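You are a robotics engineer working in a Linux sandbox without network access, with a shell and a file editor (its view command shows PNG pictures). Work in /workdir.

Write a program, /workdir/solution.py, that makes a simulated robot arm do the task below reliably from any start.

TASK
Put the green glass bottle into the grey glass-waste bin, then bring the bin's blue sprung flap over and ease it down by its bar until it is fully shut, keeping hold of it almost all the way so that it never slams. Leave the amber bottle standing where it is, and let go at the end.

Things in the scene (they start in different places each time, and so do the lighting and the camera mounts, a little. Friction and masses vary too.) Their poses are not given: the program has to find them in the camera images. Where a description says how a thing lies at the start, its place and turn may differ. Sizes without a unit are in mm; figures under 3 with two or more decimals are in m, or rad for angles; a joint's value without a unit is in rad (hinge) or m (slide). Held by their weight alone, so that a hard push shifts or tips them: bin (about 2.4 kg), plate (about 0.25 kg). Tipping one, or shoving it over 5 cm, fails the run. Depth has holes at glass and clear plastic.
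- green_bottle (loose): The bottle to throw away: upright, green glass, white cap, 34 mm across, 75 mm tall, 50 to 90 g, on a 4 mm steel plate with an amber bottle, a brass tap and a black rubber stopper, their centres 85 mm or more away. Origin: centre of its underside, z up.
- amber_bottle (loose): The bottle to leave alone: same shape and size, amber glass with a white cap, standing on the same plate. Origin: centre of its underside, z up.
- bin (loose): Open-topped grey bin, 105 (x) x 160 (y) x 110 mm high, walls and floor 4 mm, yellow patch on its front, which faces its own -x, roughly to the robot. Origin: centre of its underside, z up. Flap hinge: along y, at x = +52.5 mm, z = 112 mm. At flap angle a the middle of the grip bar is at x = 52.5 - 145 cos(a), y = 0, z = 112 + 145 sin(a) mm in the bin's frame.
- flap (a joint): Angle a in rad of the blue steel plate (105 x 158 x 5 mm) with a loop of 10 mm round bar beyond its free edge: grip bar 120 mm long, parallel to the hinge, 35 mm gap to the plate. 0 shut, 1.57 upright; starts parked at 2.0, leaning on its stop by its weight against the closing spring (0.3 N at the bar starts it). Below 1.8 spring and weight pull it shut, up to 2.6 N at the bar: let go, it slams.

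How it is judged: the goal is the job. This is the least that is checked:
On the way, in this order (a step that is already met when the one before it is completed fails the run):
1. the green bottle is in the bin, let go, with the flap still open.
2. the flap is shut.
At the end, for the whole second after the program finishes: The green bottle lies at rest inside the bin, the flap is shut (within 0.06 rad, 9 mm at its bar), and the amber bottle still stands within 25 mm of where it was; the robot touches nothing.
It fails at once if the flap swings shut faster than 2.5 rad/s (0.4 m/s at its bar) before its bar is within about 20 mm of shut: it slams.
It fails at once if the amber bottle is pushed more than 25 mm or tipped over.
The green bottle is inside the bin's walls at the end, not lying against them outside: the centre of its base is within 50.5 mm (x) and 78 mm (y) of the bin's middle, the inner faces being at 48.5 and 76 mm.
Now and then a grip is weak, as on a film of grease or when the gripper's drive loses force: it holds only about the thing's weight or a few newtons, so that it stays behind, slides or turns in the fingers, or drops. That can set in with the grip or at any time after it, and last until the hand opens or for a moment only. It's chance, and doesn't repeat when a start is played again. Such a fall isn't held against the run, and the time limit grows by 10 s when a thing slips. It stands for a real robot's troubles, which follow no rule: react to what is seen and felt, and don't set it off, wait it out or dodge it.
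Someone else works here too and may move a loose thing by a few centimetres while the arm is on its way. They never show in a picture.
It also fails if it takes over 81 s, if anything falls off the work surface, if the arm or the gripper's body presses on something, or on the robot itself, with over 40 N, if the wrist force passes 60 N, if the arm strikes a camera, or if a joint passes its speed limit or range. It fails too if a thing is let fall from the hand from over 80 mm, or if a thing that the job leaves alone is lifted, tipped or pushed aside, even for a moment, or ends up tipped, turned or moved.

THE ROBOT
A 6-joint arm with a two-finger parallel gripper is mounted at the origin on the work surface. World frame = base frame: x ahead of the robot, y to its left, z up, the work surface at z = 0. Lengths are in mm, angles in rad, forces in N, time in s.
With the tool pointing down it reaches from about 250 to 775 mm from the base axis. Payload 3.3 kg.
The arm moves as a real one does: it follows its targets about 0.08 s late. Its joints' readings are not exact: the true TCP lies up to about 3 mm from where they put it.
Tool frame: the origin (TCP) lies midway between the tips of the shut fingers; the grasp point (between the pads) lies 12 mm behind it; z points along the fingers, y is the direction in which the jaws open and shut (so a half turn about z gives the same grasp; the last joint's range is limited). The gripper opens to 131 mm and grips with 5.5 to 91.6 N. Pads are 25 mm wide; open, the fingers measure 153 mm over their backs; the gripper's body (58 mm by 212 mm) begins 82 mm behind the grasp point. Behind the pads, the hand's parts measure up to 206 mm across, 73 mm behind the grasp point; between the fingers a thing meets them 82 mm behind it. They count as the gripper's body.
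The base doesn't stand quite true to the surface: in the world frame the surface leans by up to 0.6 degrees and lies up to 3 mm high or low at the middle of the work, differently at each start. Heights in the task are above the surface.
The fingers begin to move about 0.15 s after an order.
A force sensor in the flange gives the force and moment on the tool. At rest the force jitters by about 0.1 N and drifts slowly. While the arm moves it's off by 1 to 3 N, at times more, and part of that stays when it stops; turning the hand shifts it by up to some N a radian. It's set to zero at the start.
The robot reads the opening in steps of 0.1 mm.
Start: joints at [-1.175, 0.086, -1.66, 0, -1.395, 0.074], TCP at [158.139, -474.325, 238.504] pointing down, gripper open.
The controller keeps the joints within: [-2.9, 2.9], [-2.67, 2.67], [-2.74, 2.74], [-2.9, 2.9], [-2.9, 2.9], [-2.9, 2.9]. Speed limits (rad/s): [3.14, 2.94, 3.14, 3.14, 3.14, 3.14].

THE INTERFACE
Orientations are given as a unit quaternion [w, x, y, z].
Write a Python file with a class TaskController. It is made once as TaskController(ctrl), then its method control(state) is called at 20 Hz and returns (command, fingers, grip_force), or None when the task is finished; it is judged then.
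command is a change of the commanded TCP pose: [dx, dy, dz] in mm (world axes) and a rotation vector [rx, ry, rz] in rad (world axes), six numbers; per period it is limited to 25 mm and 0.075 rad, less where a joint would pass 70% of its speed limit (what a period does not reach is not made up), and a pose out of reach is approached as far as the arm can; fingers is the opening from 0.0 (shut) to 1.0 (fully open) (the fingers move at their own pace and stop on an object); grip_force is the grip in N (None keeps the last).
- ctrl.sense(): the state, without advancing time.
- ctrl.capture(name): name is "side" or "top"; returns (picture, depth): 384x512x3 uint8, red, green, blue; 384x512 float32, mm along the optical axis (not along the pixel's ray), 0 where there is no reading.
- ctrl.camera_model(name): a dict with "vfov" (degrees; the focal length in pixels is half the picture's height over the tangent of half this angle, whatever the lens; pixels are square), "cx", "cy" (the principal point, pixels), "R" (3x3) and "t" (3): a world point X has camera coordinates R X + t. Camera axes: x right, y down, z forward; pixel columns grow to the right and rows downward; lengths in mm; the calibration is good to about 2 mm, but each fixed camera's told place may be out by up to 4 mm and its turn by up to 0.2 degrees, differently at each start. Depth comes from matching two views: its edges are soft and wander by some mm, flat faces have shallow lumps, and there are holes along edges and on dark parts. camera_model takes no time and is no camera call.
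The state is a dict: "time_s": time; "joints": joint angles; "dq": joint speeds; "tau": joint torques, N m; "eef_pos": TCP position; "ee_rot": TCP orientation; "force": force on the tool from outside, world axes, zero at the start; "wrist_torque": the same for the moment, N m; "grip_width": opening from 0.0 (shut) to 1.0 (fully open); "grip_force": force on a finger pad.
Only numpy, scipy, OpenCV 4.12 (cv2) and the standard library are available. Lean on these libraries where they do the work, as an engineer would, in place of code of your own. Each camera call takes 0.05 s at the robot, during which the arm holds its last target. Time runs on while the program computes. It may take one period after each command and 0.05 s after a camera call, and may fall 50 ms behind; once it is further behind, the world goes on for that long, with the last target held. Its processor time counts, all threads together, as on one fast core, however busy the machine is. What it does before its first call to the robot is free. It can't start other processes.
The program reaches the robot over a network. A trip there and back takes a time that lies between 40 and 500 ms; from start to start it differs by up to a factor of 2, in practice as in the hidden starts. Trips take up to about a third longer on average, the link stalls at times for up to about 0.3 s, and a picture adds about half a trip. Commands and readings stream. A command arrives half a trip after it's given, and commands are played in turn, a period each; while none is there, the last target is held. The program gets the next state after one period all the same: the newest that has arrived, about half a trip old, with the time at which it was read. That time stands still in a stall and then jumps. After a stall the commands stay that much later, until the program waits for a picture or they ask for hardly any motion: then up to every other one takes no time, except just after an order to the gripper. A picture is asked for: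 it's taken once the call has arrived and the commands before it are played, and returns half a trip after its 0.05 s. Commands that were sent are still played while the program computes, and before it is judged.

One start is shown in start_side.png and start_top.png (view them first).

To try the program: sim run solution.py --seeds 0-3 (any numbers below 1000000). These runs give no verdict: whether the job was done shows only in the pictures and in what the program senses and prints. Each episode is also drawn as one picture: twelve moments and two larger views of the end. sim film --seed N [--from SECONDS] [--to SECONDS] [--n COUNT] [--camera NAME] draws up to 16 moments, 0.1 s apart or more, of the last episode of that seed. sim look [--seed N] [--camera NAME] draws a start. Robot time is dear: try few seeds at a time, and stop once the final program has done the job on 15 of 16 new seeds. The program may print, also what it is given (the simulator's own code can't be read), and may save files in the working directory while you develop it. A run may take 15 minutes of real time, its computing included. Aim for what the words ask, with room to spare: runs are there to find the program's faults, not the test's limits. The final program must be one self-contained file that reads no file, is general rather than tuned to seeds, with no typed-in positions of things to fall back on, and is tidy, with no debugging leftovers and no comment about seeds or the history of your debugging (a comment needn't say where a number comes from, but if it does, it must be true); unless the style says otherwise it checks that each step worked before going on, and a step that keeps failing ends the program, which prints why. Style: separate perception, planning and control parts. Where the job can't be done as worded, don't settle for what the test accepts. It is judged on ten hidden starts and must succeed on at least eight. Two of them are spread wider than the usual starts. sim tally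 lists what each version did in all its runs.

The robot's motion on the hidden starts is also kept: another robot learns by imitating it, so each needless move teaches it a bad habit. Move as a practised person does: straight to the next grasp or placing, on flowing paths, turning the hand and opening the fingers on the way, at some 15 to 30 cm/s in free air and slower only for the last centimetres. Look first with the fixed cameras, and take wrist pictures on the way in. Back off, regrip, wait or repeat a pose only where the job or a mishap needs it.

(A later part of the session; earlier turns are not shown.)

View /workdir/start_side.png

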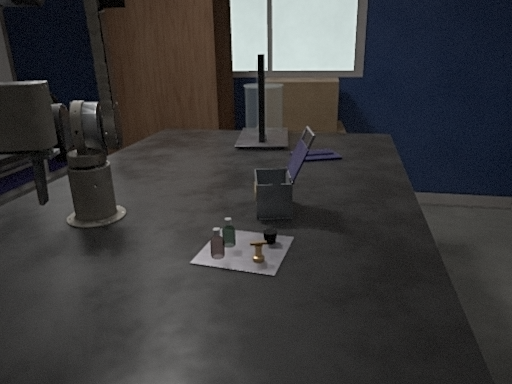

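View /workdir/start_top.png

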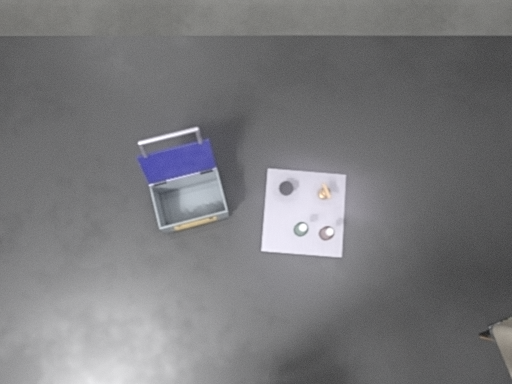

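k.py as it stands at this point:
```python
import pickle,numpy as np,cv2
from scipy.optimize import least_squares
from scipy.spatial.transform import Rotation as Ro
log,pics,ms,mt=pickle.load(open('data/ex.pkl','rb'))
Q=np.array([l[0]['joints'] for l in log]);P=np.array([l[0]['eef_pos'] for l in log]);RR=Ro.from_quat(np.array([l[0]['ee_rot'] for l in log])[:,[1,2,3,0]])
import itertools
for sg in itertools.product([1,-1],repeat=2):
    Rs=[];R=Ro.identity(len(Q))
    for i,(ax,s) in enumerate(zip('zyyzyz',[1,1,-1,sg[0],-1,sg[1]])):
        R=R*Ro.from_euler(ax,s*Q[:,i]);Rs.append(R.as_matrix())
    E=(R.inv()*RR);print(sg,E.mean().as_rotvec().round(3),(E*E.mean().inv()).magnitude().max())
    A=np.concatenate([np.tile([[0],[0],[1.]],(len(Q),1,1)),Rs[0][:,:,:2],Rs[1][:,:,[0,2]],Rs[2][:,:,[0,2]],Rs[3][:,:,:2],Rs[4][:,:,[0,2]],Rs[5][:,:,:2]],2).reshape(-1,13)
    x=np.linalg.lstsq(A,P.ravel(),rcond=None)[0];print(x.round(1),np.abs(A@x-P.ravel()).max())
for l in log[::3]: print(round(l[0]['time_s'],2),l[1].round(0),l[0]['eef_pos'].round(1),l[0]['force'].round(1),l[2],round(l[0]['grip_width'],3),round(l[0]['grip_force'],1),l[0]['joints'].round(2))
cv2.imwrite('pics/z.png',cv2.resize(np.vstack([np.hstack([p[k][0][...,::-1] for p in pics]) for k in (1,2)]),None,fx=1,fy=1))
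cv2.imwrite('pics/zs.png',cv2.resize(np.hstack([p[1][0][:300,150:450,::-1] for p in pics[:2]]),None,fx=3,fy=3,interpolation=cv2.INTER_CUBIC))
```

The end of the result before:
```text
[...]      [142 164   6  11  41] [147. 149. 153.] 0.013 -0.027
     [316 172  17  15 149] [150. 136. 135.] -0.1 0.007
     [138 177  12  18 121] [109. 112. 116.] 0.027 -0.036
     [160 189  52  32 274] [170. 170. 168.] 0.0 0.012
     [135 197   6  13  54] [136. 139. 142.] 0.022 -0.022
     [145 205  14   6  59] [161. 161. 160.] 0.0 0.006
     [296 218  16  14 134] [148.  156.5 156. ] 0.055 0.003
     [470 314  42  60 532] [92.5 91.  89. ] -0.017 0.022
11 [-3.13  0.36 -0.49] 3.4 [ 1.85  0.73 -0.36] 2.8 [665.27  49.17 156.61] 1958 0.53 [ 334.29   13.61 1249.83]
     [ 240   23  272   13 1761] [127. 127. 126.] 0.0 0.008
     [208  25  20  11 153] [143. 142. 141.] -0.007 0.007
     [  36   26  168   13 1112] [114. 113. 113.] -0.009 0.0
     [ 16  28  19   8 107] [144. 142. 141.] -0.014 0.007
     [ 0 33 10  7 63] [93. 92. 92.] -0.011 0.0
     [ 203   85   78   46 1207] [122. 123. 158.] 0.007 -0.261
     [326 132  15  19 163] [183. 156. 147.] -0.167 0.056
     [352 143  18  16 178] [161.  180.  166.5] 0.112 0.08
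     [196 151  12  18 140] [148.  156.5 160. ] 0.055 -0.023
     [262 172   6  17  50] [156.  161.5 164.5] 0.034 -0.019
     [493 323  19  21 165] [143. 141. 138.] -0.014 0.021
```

```bash
cd /workdir; cat > part1.py <<'E'
"""Put the green bottle into the glass bin, then ease the bin's flap shut.

Three parts: perception (pictures -> Scene), planning (Scene -> timed hand
poses) and control (streams the poses and checks every step).

Units are mm, rad, N and s.  A hand pose is [x, y, z, yaw, tilt]: the grasp
point, the heading of the tool's x axis (the jaws open square to it), and the
lean of the hand about that axis, 0 being straight down.
"""
from dataclasses import dataclass, field

import cv2
import numpy as np
from scipy.ndimage import map_coordinates
from scipy.optimize import least_squares
from scipy.spatial.transform import Rotation

PERIOD = 0.05
UP = np.array([0.0, 0.0, 1.0])

# The things.
PLATE_THICKNESS = 4.0
BOTTLE_RADIUS, BOTTLE_HEIGHT, SHOULDER_HEIGHT = 17.0, 75.0, 54.0
CAP_RADIUS, CAP_HEIGHT = 10.0, 12.0
BIN_HALF = np.array([52.5, 80.0])
BIN_HEIGHT, BIN_WALL = 110.0, 4.0
HINGE = np.array([52.5, 0.0, 112.0])
FLAP_LENGTH, FLAP_HALF_WIDTH, FLAP_THICKNESS = 105.0, 79.0, 5.0
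BAR_REACH, BAR_DIAMETER = 145.0, 10.0
FLAP_PARKED = 2.0

# The hand.
MAX_OPENING = 131.0
TIP_LENGTH = 12.0           # from the grasp point to the finger tips
FINGER_THICKNESS, PAD_HALF_WIDTH = 11.0, 12.5
BODY_HALF = np.array([29.0, 106.0])
BODY_FRONT, BODY_BACK = 82.0, 200.0     # behind the grasp point


class Failure(Exception):
    """A step could not be done; the message says why."""


def turn_z(angle):
    c, s = np.cos(angle), np.sin(angle)
    return np.array([[c, -s, 0.0], [s, c, 0.0], [0.0, 0.0, 1.0]])


def turn_y(angle):
    c, s = np.cos(angle), np.sin(angle)
    return np.array([[c, 0.0, s], [0.0, 1.0, 0.0], [-s, 0.0, c]])


def nearest_half_turn(angle, reference):
    """The angle, give or take half turns, that is closest to the reference."""
    return reference + (angle - reference + np.pi / 2) % np.pi - np.pi / 2


def box_distance(points, half):
    """Signed distance from points to a box centred on the origin."""
    excess = np.abs(points) - half
    return (np.linalg.norm(np.maximum(excess, 0), axis=-1)
            + np.minimum(excess.max(axis=-1), 0))


# =============================================================================
# Perception
# =============================================================================

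@dataclass
class Plane:
    """The work surface, z = level + slope . (xy - centre)."""
    centre: np.ndarray
    level: float
    slope: np.ndarray

    def z(self, points):
        return self.level + (points[..., :2] - self.centre) @ self.slope


@dataclass
class Bin:
    origin: np.ndarray
    yaw: float

    def to_world(self, points):
        return self.origin + np.asarray(points) @ turn_z(self.yaw).T

    def to_local(self, points):
        return (np.asarray(points) - self.origin) @ turn_z(self.yaw)

    def flap_point(self, angle, along, across=0.0, above=0.0):
        """World position of a point fixed to the flap."""
        return self.to_world(HINGE + turn_y(angle) @ [-along, across, above])

    def covers(self, point, margin=0.0):
        return box_distance(self.to_local(point)[..., :2], BIN_HALF) < margin


@dataclass
class Bottle:
    position: np.ndarray        # on the support, below the middle of the glass
    greenness: float            # positive for green, negative for amber
    heading: float = None       # of its axis if it lies, None if it stands


@dataclass
class Scene:
    surface: Plane
    bin: Bin
    green: Bottle = None
    posts: list = field(default_factory=list)   # (x, y, radius, top) to avoid


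class View:
    """One picture with its depth, as points in the world frame."""

    def __init__(self, picture, depth, model):
        self.rgb = picture.astype(np.float32)
        self.depth = depth
        self.valid = depth > 0
        self.R, self.t = np.asarray(model["R"]), np.asarray(model["t"])
        self.focal = depth.shape[0] / 2 / np.tan(np.radians(model["vfov"]) / 2)
        self.principal = np.array([model["cx"], model["cy"]])
        self.eye = -self.R.T @ self.t
        rows, cols = np.indices(depth.shape, dtype=np.float32)
        local = np.dstack([(cols - model["cx"]) / self.focal * depth,
                           (rows - model["cy"]) / self.focal * depth, depth])
        self.points = cv2.transform(local.astype(np.float32),
                                    np.c_[self.R.T, self.eye])
        self.plane = self._fit_plane()
        self.height = np.where(
            self.valid, self.points[..., 2] - self.plane.z(self.points), np.nan)

    def _fit_plane(self):
        """The surface as this camera's depth sees it, within the arm's reach."""
        points = self.points[::5, ::5][self.valid[::5, ::5]].astype(float)
        reach = np.hypot(points[:, 0], points[:, 1])
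        points = points[(np.abs(points[:, 2]) < 25) & (reach > 250)
                        & (reach < 775) & (points[:, 0] > 0.7 * reach)]
        if len(points) < 100:
            raise Failure("the work surface is not in view")
        centre = points[:, :2].mean(axis=0)
        terms = np.c_[np.ones(len(points)), points[:, :2] - centre]
        keep = np.ones(len(points), bool)
        for _ in range(3):
            fit = np.linalg.lstsq(terms[keep], points[keep, 2], rcond=None)[0]
            error = points[:, 2] - terms @ fit
            keep = np.abs(error) <= 2.5 * error[keep].std()
        return Plane(centre, fit[0], fit[1:])

    def project(self, points):
        local = np.asarray(points) @ self.R.T + self.t
        return local[..., :2] / local[..., 2:] * self.focal + self.principal

    def pixel_size(self, point):
        return (self.R[2] @ point + self.t[2]) / self.focal

    def back_project(self, pixel, surface, height):
        """Where a pixel's ray is at the given height above the surface."""
        ray = np.r_[(np.asarray(pixel) - self.principal) / self.focal, 1] @ self.R
        point = self.eye
        for _ in range(3):
            point = self.eye + ray * (surface.z(point) + height - self.eye[2]) / ray[2]
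        return point


def estimate_surface(views):
    """Depth gives the surface's lean well, but its level only to several mm,
    so the level is drawn towards the nominal z = 0."""
    centre = views[0].plane.centre
    level = np.mean([view.plane.z(centre) for view in views])
    slope = np.mean([view.plane.slope for view in views], axis=0)
    return Plane(centre, float(np.clip(0.4 * level, -3, 3)), slope)


def bin_at(x, y, yaw, surface):
    return Bin(np.array([x, y, surface.z(np.array([x, y]))]), yaw)


def find_bin(top, surface):
    """The bin's pose from its parked flap in the top view, or None."""
    blue = top.rgb[..., 2] - 0.5 * (top.rgb[..., 0] + top.rgb[..., 1])
    is_blue = blue > 0.22 * (top.rgb[..., 2] + 10)
    on_flap = is_blue & (top.height > 100) & (top.height < 230)
    count, labels = cv2.connectedComponents(is_blue.astype(np.uint8))
    votes = np.bincount(labels[on_flap], minlength=count)
    if votes.max() < 500:
        return None
    region = labels == votes.argmax()

    # A rough pose from the plate's slope in depth and its middle in colour.
    points = top.points[region & on_flap].astype(float)
    rise = np.linalg.lstsq(np.c_[points[:, :2], np.ones(len(points))],
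                           points[:, 2], rcond=None)[0]
    yaw = np.arctan2(rise[1], rise[0])
    offset = Bin(np.zeros(3), yaw).flap_point(FLAP_PARKED, FLAP_LENGTH / 2 + 4)
    rows, cols = np.nonzero(region)
    middle = top.back_project([cols.mean(), rows.mean()], surface, offset[2])
    guess = np.r_[middle[:2] - offset[:2], yaw]

    # The exact pose from the plate's free edge and sides.
    def outline(params):
        bin_ = bin_at(*params, surface)
        edges = []
        for ends in ([(FLAP_LENGTH, -72), (FLAP_LENGTH, 72)],
                     [(95, FLAP_HALF_WIDTH), (15, FLAP_HALF_WIDTH)],
                     [(15, -FLAP_HALF_WIDTH), (95, -FLAP_HALF_WIDTH)]):
            faces = [top.project([bin_.flap_point(FLAP_PARKED, *end, above)
                                  for end in ends])
                     for above in (-FLAP_THICKNESS / 2, FLAP_THICKNESS / 2)]
            run = faces[0][1] - faces[0][0]
            outward = np.array([-run[1], run[0]]) / np.linalg.norm(run)
            first, last = max(faces, key=lambda face: face[0] @ outward)
            edges.append((np.linspace(first, last, 24), np.tile(outward, (24, 1))))
        return [np.vstack(part) for part in zip(*edges)]

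    half_level = 0.5 * np.median(blue[region])
    for span in (8.0, 3.0):
        pixels, normals = outline(guess)
        steps = np.linspace(-span, span, 33)
        probes = pixels[:, None] + normals[:, None] * steps[:, None]
        profile = map_coordinates(blue, [probes[..., 1], probes[..., 0]], order=1)
        inside = profile > half_level
        seen = inside[:, 0] & ~inside[:, -1]
        if seen.sum() < 36:
            return None
        found = pixels + normals * (2 * span * inside.mean(axis=1) - span)[:, None]
        fit = least_squares(
            lambda p: ((outline(p)[0] - found) * normals).sum(axis=1)[seen],
            guess, loss="soft_l1", f_scale=0.5, x_scale=[1, 1, 0.01], max_nfev=8)
        guess = fit.x
    return bin_at(*guess, surface) if np.median(np.abs(fit.fun)) < 1.0 else None


def fit_bin_walls(side, bin_):
    """(x, y, yaw) of the bin's walls in the side view's depth, searched near
    the given pose, or None if they are hidden."""
    points = side.points[(side.height > 20) & (side.height < 95)].astype(float)
    points = points[bin_.covers(points, margin=60)]
    if len(points) < 200:
        return None
    points = points[::len(points) // 400 + 1]

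    def misfit(params):
        local = Bin(np.r_[params[:2], 0], params[2]).to_local(points)
        return box_distance(local[:, :2], BIN_HALF - BIN_WALL / 2)

    shifts = np.arange(-48, 49, 12.0)
    params = min((np.r_[bin_.origin[:2] + [dx, dy], bin_.yaw]
                  for dx in shifts for dy in shifts),
                 key=lambda p: np.minimum(np.abs(misfit(p)), 15).sum())
    fit = least_squares(misfit, params, loss="cauchy", f_scale=4.0,
                        x_scale=[1, 1, 0.01], max_nfev=15)
    return fit.x if np.median(np.abs(fit.fun)) < 6 else None


def flap_looks_shut(side, bin_):
    """True if the bin's opening is covered and nothing stands above it."""
    over = side.valid & bin_.covers(side.points, margin=-15)
    heights = side.height[over]
    level = np.abs(heights - HINGE[2]) < 15
    return level.sum() > 50 and level.mean() > 0.7


def fit_standing_bottle(top, surface, pixel):
    """Position of a standing bottle, by matching a drawing of its glass and
    cap to the picture round the given pixel."""
    col, row = np.round(pixel).astype(int)
    rows, cols = np.mgrid[row - 11:row + 12, col - 11:col + 12].reshape(2, -1)
    colours = top.rgb[np.clip(rows, 0, top.rgb.shape[0] - 1),
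                      np.clip(cols, 0, top.rgb.shape[1] - 1)]
    grid = np.c_[cols, rows]

    def foot(xy):
        return np.r_[xy, surface.z(xy) + PLATE_THICKNESS]

    def cylinder(base, low, high, radius):
        first, last = top.project([base + low * UP, base + high * UP])
        run = last - first
        along = np.clip((grid - first) @ run / (run @ run + 1e-9), 0, 1)
        distance = np.linalg.norm(grid - first - along[:, None] * run, axis=1)
        size = radius / top.pixel_size(base + (low + high) / 2 * UP)
        return 0.5 + 0.5 * np.tanh((size - distance) / 0.8)

    def misfit(xy):
        cap = cylinder(foot(xy), BOTTLE_HEIGHT - CAP_HEIGHT, BOTTLE_HEIGHT, CAP_RADIUS)
        glass = cylinder(foot(xy), 0, SHOULDER_HEIGHT, BOTTLE_RADIUS) * (1 - cap)
        shares = np.c_[cap, glass, 1 - cap - glass]
        tints = np.linalg.lstsq(shares, colours, rcond=None)[0]
        return (shares @ tints - colours).ravel()

    start = top.back_project(pixel, surface, PLATE_THICKNESS + BOTTLE_HEIGHT / 2)[:2]
    return foot(least_squares(misfit, start, bounds=(start - 8, start + 8),
                              max_nfev=10).x)
E
cat > t1.py <<'E'
import pickle,time
from part1 import *
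np.set_printoptions(suppress=True,precision=2,linewidth=170)
out=[]
for i in range(12):
    d=pickle.load(open(f'data/s{i}.pkl','rb'))
    t0=time.process_time();T=View(*d['top'],d['top_m']);S=View(*d['side'],d['side_m']);t1=time.process_time()
    s=estimate_surface([T,S]);b=find_bin(T,s);t2=time.process_time()
    w=fit_bin_walls(S,b);t3=time.process_time()
    print(i,b.origin,round(b.yaw,3),w-np.r_[b.origin[:2],b.yaw],np.array([t1-t0,t2-t1,t3-t2])*1e3)
    row=[]
    for V in (T,S):
        im=cv2.resize(V.rgb[...,::-1].astype('u1'),None,fx=4,fy=4,interpolation=cv2.INTER_CUBIC)
        def line(P,c):
            for p in (V.project(P)+.5)*4-.5: cv2.circle(im,tuple(np.round(p).astype(int).tolist()),1,c,-1)
        C=np.array([[-52.5,-80,110],[52.5,-80,110],[52.5,80,110],[-52.5,80,110],[-52.5,-80,110]])
        for k in range(4): line(b.to_world(np.linspace(C[k],C[k+1],7)),(0,0,255))
        line([b.flap_point(2,145,y) for y in np.linspace(-60,60,7)],(0,0,255))
        line([b.flap_point(2,x,y) for y in (-79,79) for x in (0,35,70,105)],(0,255,0))
        u,v=(V.project(b.to_world([30,0,130]))*4).astype(int)
        row.append(im[v-250:v+250,u-250:u+250])
    out.append(np.hstack(row))
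cv2.imwrite('pics/z.png',np.vstack([np.hstack(out[i:i+2]) for i in (0,2,4,8)]))
E
OMP_NUM_THREADS=1 python3 t1.py
```

View /workdir/pics/z.png

```text
0 [575.18 176.27   3.12] -0.253 [  1.66 -10.16  -0.03] [287.46  86.85  34.06]
1 [432.38 -41.4   -0.78] 0.228 [ 6.17 -6.48  0.  ] [137.81  72.5   34.63]
2 [424.66  46.31   0.66] -0.211 [-0.95 -4.04  0.  ] [187.62 121.56  57.94]
3 [499.81  89.27   1.65] -0.212 [  5.72 -10.39  -0.04] [113.66 138.34  43.09]
4 [ 592.82 -279.43   -2.3 ] -0.103 [ 5.11 -9.51 -0.01] [71.87 90.2  43.78]
5 [ 565.88 -110.17   -1.45] 0.053 [ 3.85  6.16 -0.03] [38.75 82.17 36.95]
6 [545.01 176.01   0.34] 0.14 [  2.88 -16.49  -0.01] [88.14 93.56 41.64]
7 [435.86 128.76   1.11] -0.065 [ 6.85 -3.61  0.03] [85.25 87.51 42.79]
8 [ 636.78 -223.42   -0.43] 0.149 [-5.65 -1.08 -0.03] [ 46.17 145.79  59.59]
9 [ 546.03 -129.18   -1.13] -0.133 [-1.44  3.25 -0.03] [ 44.22 144.67  48.72]
10 [499.23 176.15   2.11] -0.187 [ 1.35 -1.42  0.03] [ 55.16 123.76  27.15]
11 [591.21  67.02   0.12] -0.24 [ 8.75 -7.91  0.01] [128.88 118.08  47.63]
```

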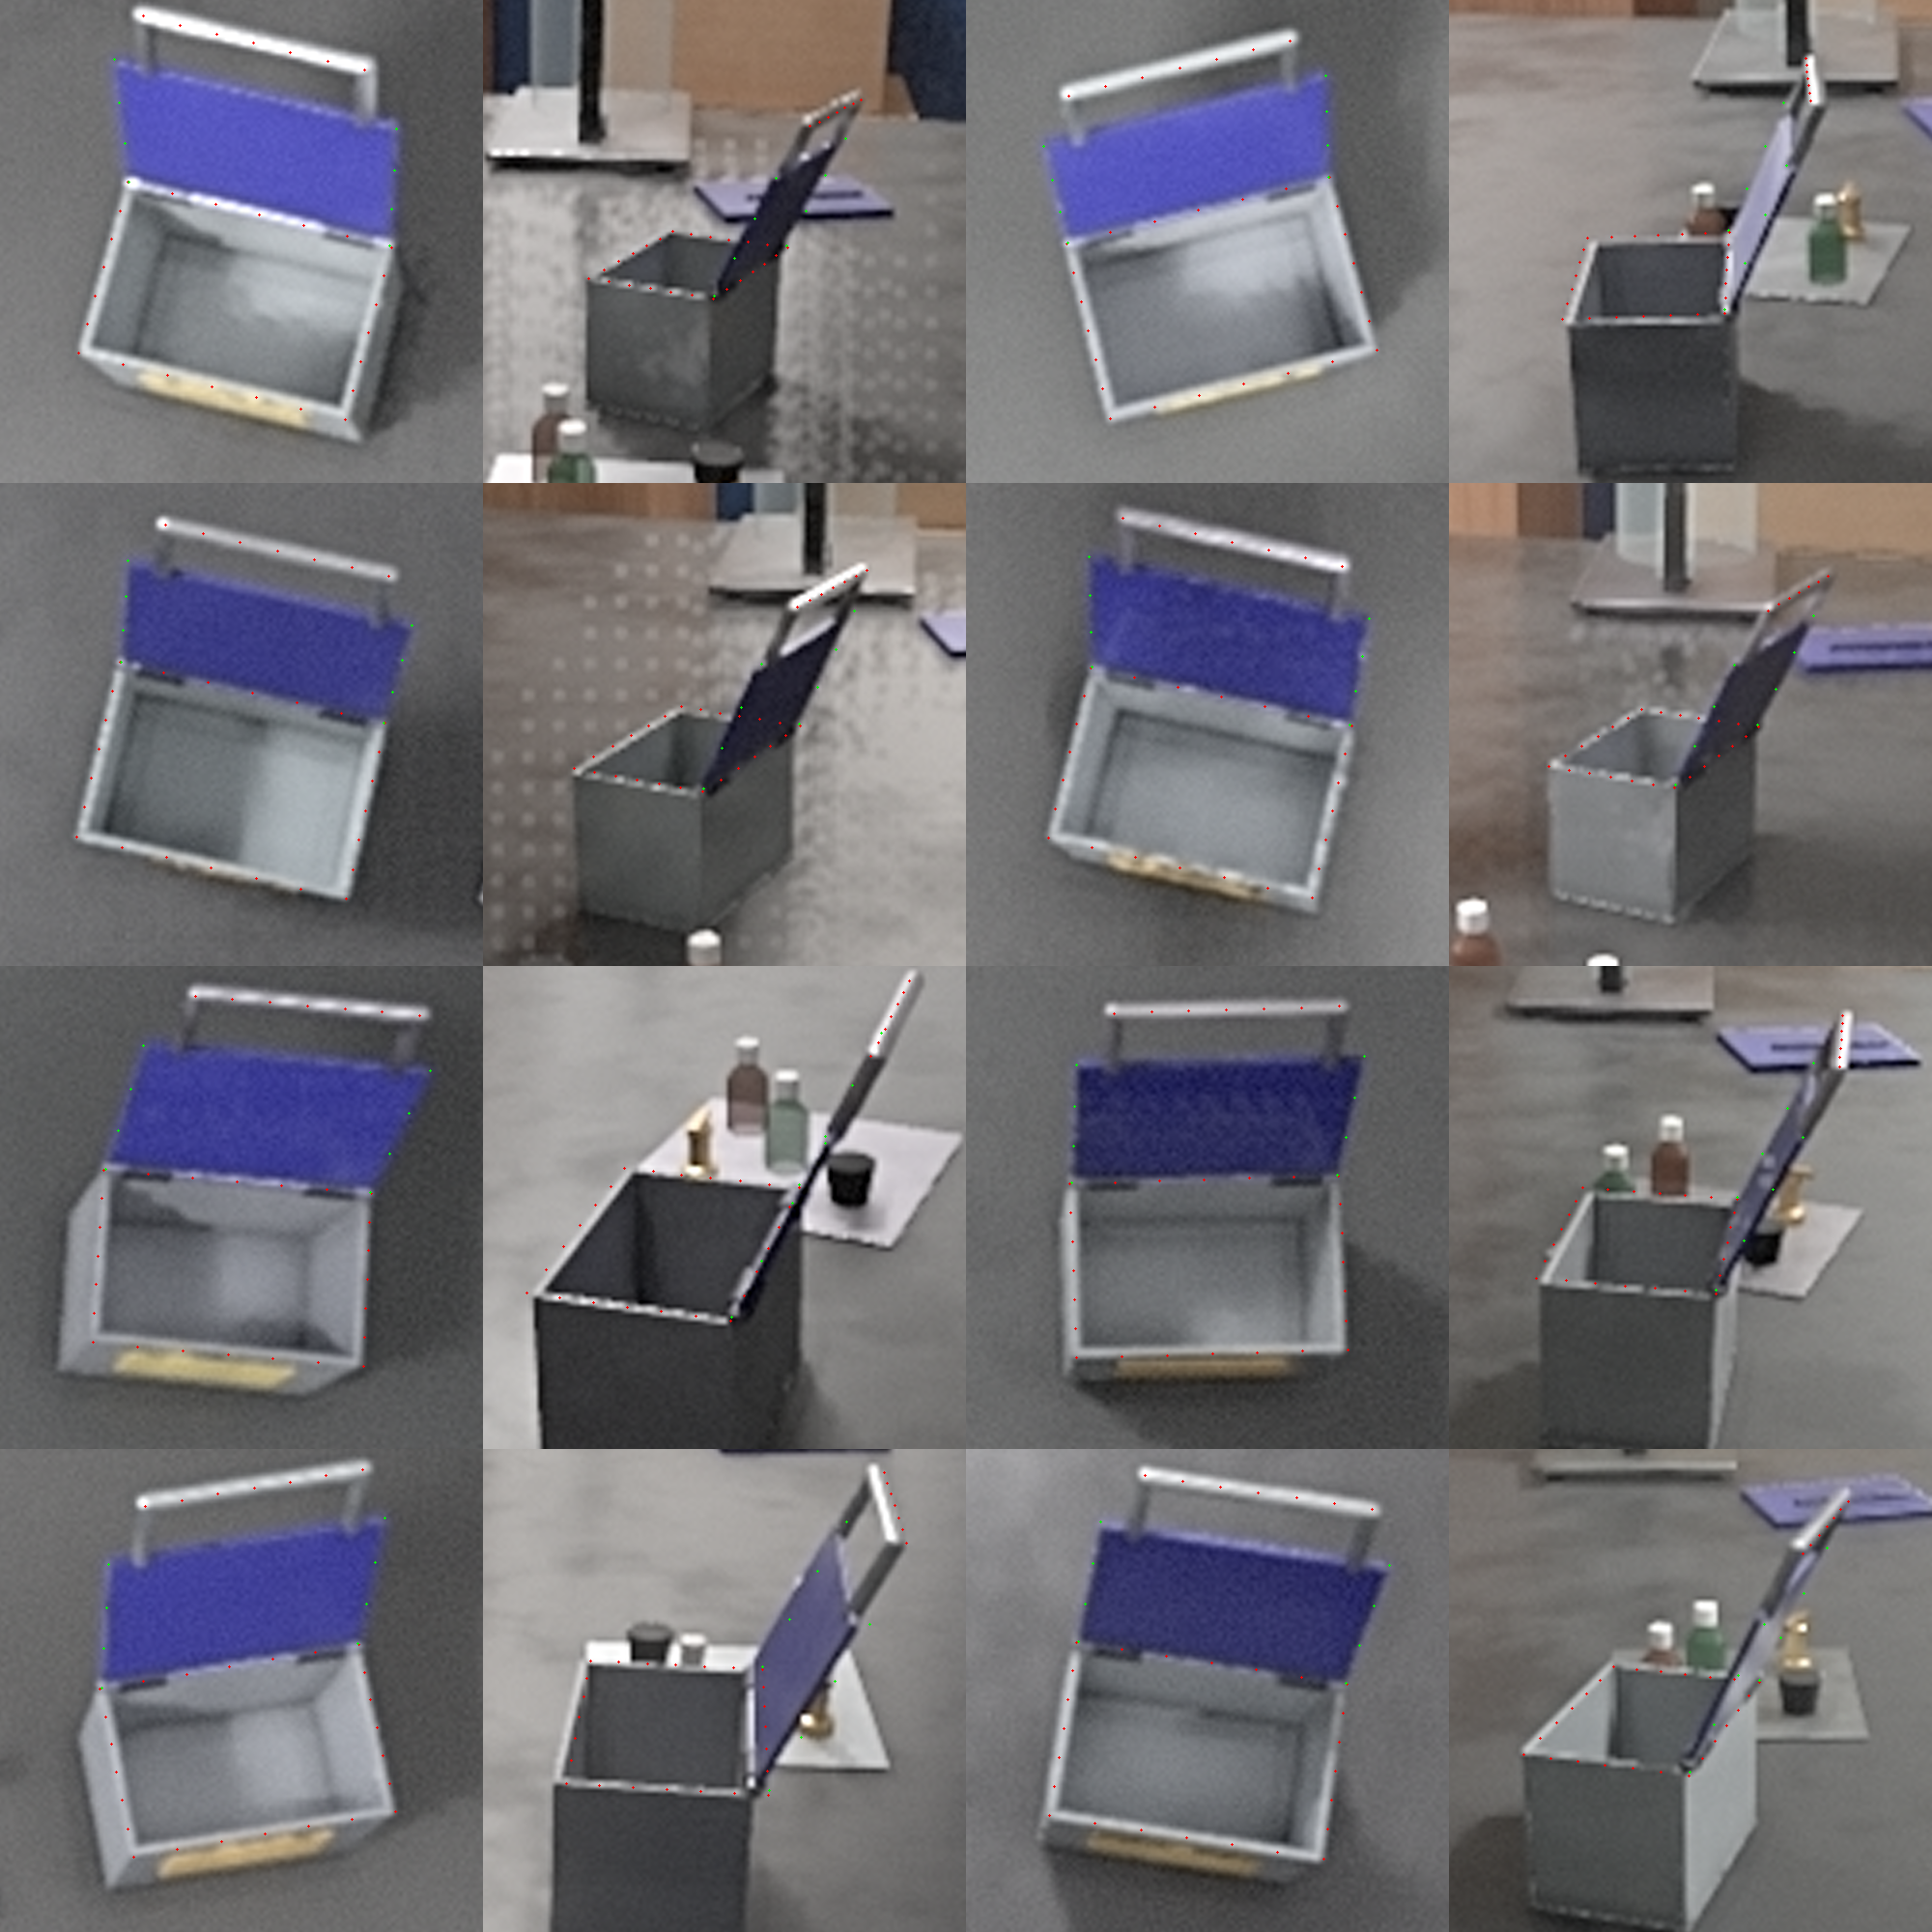

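```bash
cd /workdir; python3 - <<'E'
s=open('part1.py').read()
# faster View and outline
s=s.replace('''        rows, cols = np.indices(depth.shape, dtype=np.float32)
        local = np.dstack([(cols - model["cx"]) / self.focal * depth,
                           (rows - model["cy"]) / self.focal * depth, depth])
        self.points = cv2.transform(local.astype(np.float32),
                                    np.c_[self.R.T, self.eye])
        self.plane = self._fit_plane()
        self.height = np.where(
            self.valid, self.points[..., 2] - self.plane.z(self.points), np.nan)
''','''        across = (np.arange(depth.shape[1]) - model["cx"]) / self.focal
        down = (np.arange(depth.shape[0])[:, None] - model["cy"]) / self.focal
        local = cv2.merge([across.astype(np.float32) * depth,
                           down.astype(np.float32) * depth, depth])
        self.points = cv2.transform(local, np.c_[self.R.T, self.eye])
        self.plane = self._fit_plane()
        self.height = cv2.transform(self.points, np.array(
            [[*-self.plane.slope, 1.0, -self.plane.z(np.zeros(2))]]))
        self.height[~self.valid] = np.nan
''')
s=s.replace("self.points[::5, ::5][self.valid[::5, ::5]]","self.points[::6, ::6][self.valid[::6, ::6]]")
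a=s.index("    # The exact pose from the plate's free edge");b=s.index("def fit_bin_walls")
s=s[:a]+'''    # The exact pose from the outline of the plate's free edge and sides.
    rough, home = bin_at(*guess, surface), Bin(np.zeros(3), 0.0)
    outline, normals = [], []
    for ends in ([(FLAP_LENGTH, -72), (FLAP_LENGTH, 72)],
                 [(95, FLAP_HALF_WIDTH), (15, FLAP_HALF_WIDTH)],
                 [(15, -FLAP_HALF_WIDTH), (95, -FLAP_HALF_WIDTH)]):
        edges = np.array([[home.flap_point(FLAP_PARKED, *end, above) for end in ends]
                          for above in (-FLAP_THICKNESS / 2, FLAP_THICKNESS / 2)])
        pixels = top.project(rough.to_world(edges))
        run = pixels[0, 1] - pixels[0, 0]
        outward = np.array([-run[1], run[0]]) / np.linalg.norm(run)
        outline.append(np.linspace(*edges[np.argmax(pixels[:, 0] @ outward)], 24))
        normals.append(np.tile(outward, (24, 1)))
    outline, normals = np.vstack(outline), np.vstack(normals)

    def drawn(params):
        return top.project(bin_at(*params, surface).to_world(outline))

    half_level = 0.5 * np.median(blue[region])
    for span in (8.0, 3.0):
        pixels = drawn(guess)
        probes = pixels[:, None] + normals[:, None] * np.linspace(-span, span, 33)[:, None]
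        inside = map_coordinates(blue, [probes[..., 1], probes[..., 0]], order=1) > half_level
        seen = inside[:, 0] & ~inside[:, -1]
        if seen.sum() < 36:
            return None
        found = pixels + normals * (2 * span * inside.mean(axis=1) - span)[:, None]
        fit = least_squares(lambda p: ((drawn(p) - found) * normals).sum(axis=1)[seen],
                            guess, loss="soft_l1", f_scale=0.5, x_scale=[1, 1, 0.01],
                            max_nfev=8)
        guess = fit.x
    return bin_at(*guess, surface) if np.median(np.abs(fit.fun)) < 1.0 else None


'''+s[b:]
s=s.replace('''    shifts = np.arange(-48, 49, 12.0)
    params = min((np.r_[bin_.origin[:2] + [dx, dy], bin_.yaw]
                  for dx in shifts for dy in shifts),
                 key=lambda p: np.minimum(np.abs(misfit(p)), 15).sum())
    fit = least_squares(misfit, params, loss="cauchy", f_scale=4.0,
                        x_scale=[1, 1, 0.01], max_nfev=15)
''','''    shifts = np.mgrid[-48:49:12, -48:49:12].reshape(2, -1).T
    errors = box_distance(bin_.to_local(points[::3])[:, :2] - shifts[:, None], walls)
    best = shifts[np.minimum(np.abs(errors), 15).sum(axis=1).argmin()]
    fit = least_squares(misfit, np.r_[bin_.to_world([*best, 0])[:2], bin_.yaw],
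                        loss="soft_l1", f_scale=3.0, x_scale=[1, 1, 0.01], max_nfev=12)
''').replace('''box_distance(local[:, :2], BIN_HALF - BIN_WALL / 2)''','box_distance(local[:, :2], walls)').replace('''    points = points[::len(points) // 400 + 1]
''','''    points = points[::len(points) // 500 + 1]
    walls = BIN_HALF - BIN_WALL / 2
''')
s+='''

def disc(diameter):
    return cv2.getStructuringElement(cv2.MORPH_ELLIPSE, (diameter, diameter))


def blobs(mask, smallest, largest):
    """Rows and columns of each connected region of a fitting area."""
    count, labels, stats, _ = cv2.connectedComponentsWithStats(mask.astype(np.uint8))
    for label in range(1, count):
        left, upper, width, height, area = stats[label]
        if smallest <= area <= largest:
            rows, cols = np.nonzero(labels[upper:upper + height, left:left + width] == label)
            yield rows + upper, cols + left


def find_bottles(top, surface, bin_):
    """All bottles in the top view.  Glass shows as a hole in depth; the holes
    along the edges of tall things are told from it by being thin."""
    holes = (~top.valid).astype(np.uint8)
    steps = ((top.height > 95) | (top.height < -40)).astype(np.uint8)
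    rim = bin_.to_world([[x * BIN_HALF[0], y * BIN_HALF[1], BIN_HEIGHT]
                         for x, y in ((1, 1), (1, -1), (-1, -1), (-1, 1))])
    cv2.polylines(steps, [np.round(top.project(rim)).astype(np.int32)], True, 1)
    near_step = cv2.dilate(steps, disc(15)) > 0
    glass = np.where(near_step, cv2.morphologyEx(holes, cv2.MORPH_OPEN, disc(11)),
                     cv2.morphologyEx(holes, cv2.MORPH_OPEN, np.ones((2, 2), np.uint8)))

    def tint(colours):
        return np.median((colours[:, 1] - colours[:, 0]) / (colours.mean(axis=1) + 1))

    bottles = []
    for rows, cols in blobs(glass, 50, 700):
        window = np.s_[max(rows.min() - 6, 0):rows.max() + 7,
                       max(cols.min() - 6, 0):cols.max() + 7]
        heights = top.height[window][top.valid[window]]
        if len(heights) < 50 or np.median(heights) > 40:
            continue
        greenness = tint(top.rgb[rows, cols]) - tint(top.rgb[window][top.valid[window]])
        pixels = np.c_[cols, rows]
        hull = cv2.convexHull(pixels.astype(np.int32))
        moments = cv2.moments(hull)
        if moments["m00"] < 70:
            continue
        middle = np.array([moments["m10"], moments["m01"]]) / moments["m00"]
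        centre = top.back_project(middle, surface, BOTTLE_RADIUS + PLATE_THICKNESS / 2)
        area = len(rows) * top.pixel_size(centre) ** 2
        cap_is_high = ((heights > 50) & (heights < 90)).sum() >= 6
        if area < 1300 or (cap_is_high and area < 1600):
            bottles.append(Bottle(fit_standing_bottle(top, surface, middle), greenness))
        else:
            axis = np.linalg.eigh(np.cov(pixels.T))[1][:, 1]
            run = top.back_project(middle + axis, surface,
                                   BOTTLE_RADIUS + PLATE_THICKNESS / 2) - centre
            bottles.append(Bottle(centre - BOTTLE_RADIUS * UP, greenness,
                                  np.arctan2(run[1], run[0])))
    return bottles


def find_posts(top, bin_, bottles, green):
    """Upright cylinders (x, y, radius, top) round the small things to keep off."""
    posts = [(*b.position[:2], BOTTLE_RADIUS, b.position[2] + BOTTLE_HEIGHT)
             for b in bottles if b is not green and not bin_.covers(b.position)]
    for rows, cols in blobs(top.height > 18, 10, 500):
        centre = top.points[rows, cols].mean(axis=0)
        is_bottle = any(np.linalg.norm(b.position[:2] - centre[:2]) < 45 for b in bottles)
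        if centre[2] < 70 and not is_bottle and not bin_.covers(centre, margin=25):
            posts.append((*centre[:2], 25.0, top.height[rows, cols].max() + 25))
    return posts


def find_green(top, surface, bin_):
    """The green bottle (None if it is not in view) and the posts round it."""
    bottles = find_bottles(top, surface, bin_)
    green = max((b for b in bottles if b.greenness > 0.02),
                key=lambda b: b.greenness, default=None)
    return green, find_posts(top, bin_, bottles, green)
'''
open('part1.py','w').write(s)
E
cat > t1.py <<'E'
import pickle,time
from part1 import *
np.set_printoptions(suppress=True,precision=2,linewidth=170)
out=[]
for i in range(12):
    d=pickle.load(open(f'data/s{i}.pkl','rb'))
    t0=time.process_time();T=View(*d['top'],d['top_m']);S=View(*d['side'],d['side_m']);t1=time.process_time()
    s=estimate_surface([T,S]);b=find_bin(T,s);t2=time.process_time()
    w=fit_bin_walls(S,b);t3=time.process_time()
    g,posts=find_green(T,s,b);t4=time.process_time()
    print(i,b.origin,round(b.yaw,3),w-np.r_[b.origin[:2],b.yaw],np.array([t1-t0,t2-t1,t3-t2,t4-t3])*1e3)
    B=find_bottles(T,s,b);print('   ',[(x.position.round(0),round(float(x.greenness),3),x.heading) for x in B],np.array(posts).round(0).tolist())
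    im=cv2.resize(T.rgb[...,::-1].astype('u1'),None,fx=4,fy=4,interpolation=cv2.INTER_CUBIC)
    def line(P,c):
        for p in (T.project(P)+.5)*4-.5: cv2.circle(im,tuple(np.round(p).astype(int).tolist()),1,c,-1)
    a=np.linspace(0,6.28,13);C=np.c_[np.cos(a),np.sin(a),0*a]
    line(g.position+C*17,(0,0,255));line(g.position+C*10+[0,0,75],(255,0,0))
    for p in posts: line(np.array([p[0],p[1],p[3]-20])+C*p[2],(0,255,255))
    u,v=(T.project(np.r_[np.mean([p[:2] for p in posts],0),30])*4).astype(int)
    out.append(im[v-220:v+220,u-220:u+220])
cv2.imwrite('pics/z.png',np.vstack([np.hstack(out[i:i+4]) for i in (0,4,8)]))
log,pics,ms,mt=pickle.load(open('data/ex.pkl','rb'))
d=pickle.load(open(f'data/s0.pkl','rb'));T=View(*d['top'],d['top_m']);S=View(*d['side'],d['side_m']);s=estimate_surface([T,S]);b=find_bin(T,s)
for p in pics:
    S=View(*p[1],ms);T=View(*p[2],mt)
    print(fit_bin_walls(S,b),find_bin(T,s),[(x.position.round(1),round(float(x.greenness),3),x.heading) for x in find_bottles(T,s,b)])
E
OMP_NUM_THREADS=1 python3 t1.py
```

View /workdir/pics/z.png

```text
0 [575.2  176.29   3.04] -0.254 [ 1.41 -9.92 -0.03] [ 36.98  40.47  15.93 114.47]
    [(array([753., 209.,   7.]), 0.0, None), (array([ 546., -110.,    5.]), 0.071, None), (array([520., -46.,   6.]), -0.069, None)] [[753.0, 209.0, 17.0, 82.0], [520.0, -46.0, 17.0, 81.0], [729.0, 272.0, 25.0, 85.0], [679.0, 83.0, 25.0, 70.0], [674.0, 269.0, 25.0, 68.0], [646.0, -131.0, 25.0, 70.0], [632.0, -31.0, 25.0, 69.0], [237.0, -581.0, 25.0, 69.0], [217.0, -543.0, 25.0, 79.0], [198.0, -527.0, 25.0, 77.0]]
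1 [432.38 -41.35  -0.8 ] 0.227 [ 7.13 -6.2   0.01] [ 21.93  33.84  16.07 157.67]
    [(array([944., 509.,  -1.]), 0.0, None), (array([579., -22.,   2.]), 0.015, None), (array([497., 245.,   3.]), 0.095, None), (array([385., 260.,   4.]), -0.082, None)] [[944.0, 509.0, 17.0, 74.0], [579.0, -22.0, 17.0, 77.0], [385.0, 260.0, 17.0, 79.0], [572.0, 53.0, 25.0, 73.0], [563.0, 22.0, 25.0, 52.0], [515.0, 64.0, 25.0, 74.0], [496.0, 361.0, 25.0, 71.0], [383.0, 359.0, 25.0, 67.0], [224.0, -555.0, 25.0, 77.0], [145.0, -575.0, 25.0, 75.0]]
2 [424.67  46.44   0.68] -0.212 [-1.08 -4.02  0.  ] [10.68 20.62 11.96 63.74]
    [(array([ 507., -196.,    3.]), -0.153, None), (array([ 468., -296.,    2.]), 0.079, None)] [[507.0, -196.0, 17.0, 78.0], [597.0, 69.0, 25.0, 158.0], [392.0, -178.0, 25.0, 64.0], [370.0, -272.0, 25.0, 75.0], [214.0, -540.0, 25.0, 70.0], [182.0, -561.0, 25.0, 70.0]]
3 [499.89  89.23   1.64] -0.212 [  5.63 -10.23  -0.04] [11.65 20.68 10.4  97.87]
    [(array([670.,  75.,   2.]), -0.011, np.float64(1.4016110444557635)), (array([ 542., -228.,    6.]), 0.108, None), (array([ 438., -171.,    7.]), -0.08, None)] [[670.0, 75.0, 17.0, 77.0], [438.0, -171.0, 17.0, 82.0], [638.0, 177.0, 25.0, 66.0], [540.0, -291.0, 25.0, 74.0], [426.0, -271.0, 25.0, 64.0], [202.0, -533.0, 25.0, 73.0], [176.0, -548.0, 25.0, 76.0]]
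4 [ 592.86 -279.48   -2.44] -0.102 [ 5.31 -9.52 -0.01] [ 14.81  27.91  18.48 178.73]
    [(array([ 785., -381.,    1.]), -0.012, None), (array([618.,  50.,   5.]), 0.083, None), (array([581., 117.,   5.]), -0.074, None)] [[785.0, -381.0, 17.0, 76.0], [581.0, 117.0, 17.0, 80.0], [727.0, -432.0, 25.0, 73.0], [669.0, 3.0, 25.0, 64.0], [559.0, 23.0, 25.0, 74.0], [226.0, -578.0, 25.0, 76.0]]
5 [ 565.87 -110.2    -1.5 ] 0.053 [ 3.46  6.2  -0.03] [ 13.19  27.86  20.86 141.87]
    [(array([ 948., -326.,    7.]), -0.007, None), (array([ 751., -161.,    3.]), -0.011, np.float64(1.6506750189495327)), (array([736., -60.,   4.]), -0.01, None), (array([523., 245.,   2.]), -0.067, None), (array([493., 156.,   2.]), 0.036, None)] [[948.0, -326.0, 17.0, 82.0], [751.0, -161.0, 17.0, 78.0], [736.0, -60.0, 17.0, 79.0], [523.0, 245.0, 17.0, 77.0], [758.0, -104.0, 25.0, 117.0], [623.0, 231.0, 25.0, 73.0], [614.0, 132.0, 25.0, 68.0], [175.0, -577.0, 25.0, 75.0], [71.0, -6.0, 25.0, 52.0]]
6 [544.98 176.09   0.4 ] 0.139 [  3.62 -16.26   0.  ] [10.94 27.05 10.85 90.59]
    [(array([ 620., -232.,    5.]), -0.109, None), (array([ 528., -187.,    5.]), 0.078, None)] [[620.0, -232.0, 17.0, 80.0], [721.0, 240.0, 25.0, 170.0], [713.0, 141.0, 25.0, 68.0], [702.0, 237.0, 25.0, 73.0], [700.0, 204.0, 25.0, 72.0], [620.0, -131.0, 25.0, 71.0], [512.0, -122.0, 25.0, 76.0], [222.0, -574.0, 25.0, 71.0], [176.0, -557.0, 25.0, 108.0], [124.0, -588.0, 25.0, 111.0]]
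7 [435.86 128.71   0.96] -0.065 [ 6.81 -3.41  0.02] [ 18.95  38.71  32.17 118.15]
    [(array([ 507., -215.,    5.]), -0.066, None), (array([ 378., -194.,    5.]), 0.042, None)] [[507.0, -215.0, 17.0, 80.0], [596.0, 77.0, 25.0, 78.0], [570.0, 116.0, 25.0, 228.0], [555.0, 238.0, 25.0, 75.0], [574.0, 191.0, 25.0, 150.0], [565.0, 54.0, 25.0, 70.0], [527.0, 41.0, 25.0, 79.0], [516.0, 230.0, 25.0, 71.0], [509.0, -114.0, 25.0, 73.0], [404.0, -107.0, 25.0, 65.0], [188.0, -526.0, 25.0, 175.0]]
8 [ 636.78 -223.44   -0.38] 0.15 [-7.1  -1.26 -0.02] [ 38.14  42.75  24.76 174.81]
    [(array([ 814., -195.,    2.]), 0.01, None), (array([691., 109.,   2.]), -0.117, None), (array([626., -27.,   3.]), 0.06, None)] [[814.0, -195.0, 17.0, 77.0], [691.0, 109.0, 17.0, 77.0], [821.0, -247.0, 25.0, 71.0], [711.0, 10.0, 25.0, 71.0], [574.0, 84.0, 25.0, 64.0], [176.0, -566.0, 25.0, 73.0]]
9 [ 546.09 -129.     -1.17] -0.135 [-1.47  2.84 -0.03] [ 17.4   46.18  19.97 201.88]
    [(array([958.,  64.,   6.]), 0.0, np.float64(1.2999119566936752)), (array([ 717., -168.,    4.]), 0.012, None), (array([537., 183.,   5.]), 0.057, None), (array([509., 124.,   4.]), -0.057, None)] [[958.0, 64.0, 17.0, 81.0], [717.0, -168.0, 17.0, 79.0], [509.0, 124.0, 17.0, 79.0], [688.0, -65.0, 25.0, 100.0], [642.0, -55.0, 25.0, 87.0], [620.0, 147.0, 25.0, 66.0], [608.0, 245.0, 25.0, 76.0], [220.0, -559.0, 25.0, 79.0], [183.0, -547.0, 25.0, 79.0]]
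10 [499.24 176.17   2.08] -0.187 [ 1.5  -1.43  0.01] [ 17.93  44.29  18.68 156.63]
    [(array([654., 191.,   5.]), 0.004, None), (array([ 549., -174.,    3.]), -0.088, None), (array([ 434., -125.,    5.]), 0.037, None)] [[654.0, 191.0, 17.0, 80.0], [549.0, -174.0, 17.0, 78.0], [641.0, 284.0, 25.0, 74.0], [637.0, 136.0, 25.0, 76.0], [512.0, 284.0, 25.0, 76.0], [533.0, -72.0, 25.0, 68.0], [439.0, -196.0, 25.0, 62.0], [218.0, -550.0, 25.0, 77.0], [163.0, -560.0, 25.0, 79.0], [60.0, 0.0, 25.0, 106.0]]
11 [591.21  67.02   0.11] -0.24 [ 8.69 -8.02  0.01] [ 18.06  50.42  29.34 225.08]
    [(array([941., 213.,   6.]), -0.0, None), (array([779.,  31.,   3.]), 0.005, np.float64(1.2951132734563673)), (array([ 659., -176.,    6.]), -0.123, None), (array([ 636., -243.,    6.]), 0.09, None)] [[941.0, 213.0, 17.0, 81.0], [779.0, 31.0, 17.0, 78.0], [659.0, -176.0, 17.0, 81.0], [784.0, 124.0, 25.0, 92.0], [779.0, 82.0, 25.0, 68.0], [718.0, -43.0, 25.0, 70.0], [552.0, -155.0, 25.0, 69.0], [528.0, -256.0, 25.0, 67.0], [196.0, -533.0, 25.0, 74.0]]
None Bin(origin=array([575.28, 176.3 ,   3.05]), yaw=np.float64(-0.2530634918818755)) [(array([771.8, 212.1,   7.3]), 0.0, None), (array([741.8, 158.1,   7. ]), 0.0, None), (array([ 546.2, -109.7,    5.3]), 0.088, None), (array([519.6, -46.4,   5.7]), -0.07, None)]
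[575.76 165.05  -0.27] Bin(origin=array([575.26, 176.34,   3.05]), yaw=np.float64(-0.2535991550788047)) [(array([951. , 222.7,   7.4]), -0.0, None), (array([753. , 207.8,   7.3]), 0.0, None), (array([735.2, 133.8,   6.8]), 0.0, None), (array([ 546.2, -109.8,    5.3]), 0.082, None), (array([519.6, -46.4,   5.7]), -0.076, None), (array([ 219.2, -377.1,    3.6]), 0.0, None)]
[576.24 164.84  -0.27] Bin(origin=array([575.36, 176.4 ,   3.05]), yaw=np.float64(-0.2543654024077034)) [(array([774.9, 222.3,   7.3]), 0.0, None), (array([749.8, 258. ,   7.6]), 0.0, None), (array([762.9, 171. ,   7. ]), 0.0, None), (array([731.8, 118.2,   6.7]), 0.005, None), (array([ 546.3, -109.8,    5.3]), 0.087, None), (array([519.6, -46.4,   5.7]), -0.073, None)]
[577.25 165.43  -0.28] None [(array([ 949.4, -317.5,    4.1]), -0.0, None), (array([ 546.3, -109.8,    5.3]), 0.091, None), (array([519.6, -46.4,   5.7]), -0.077, None)]
```

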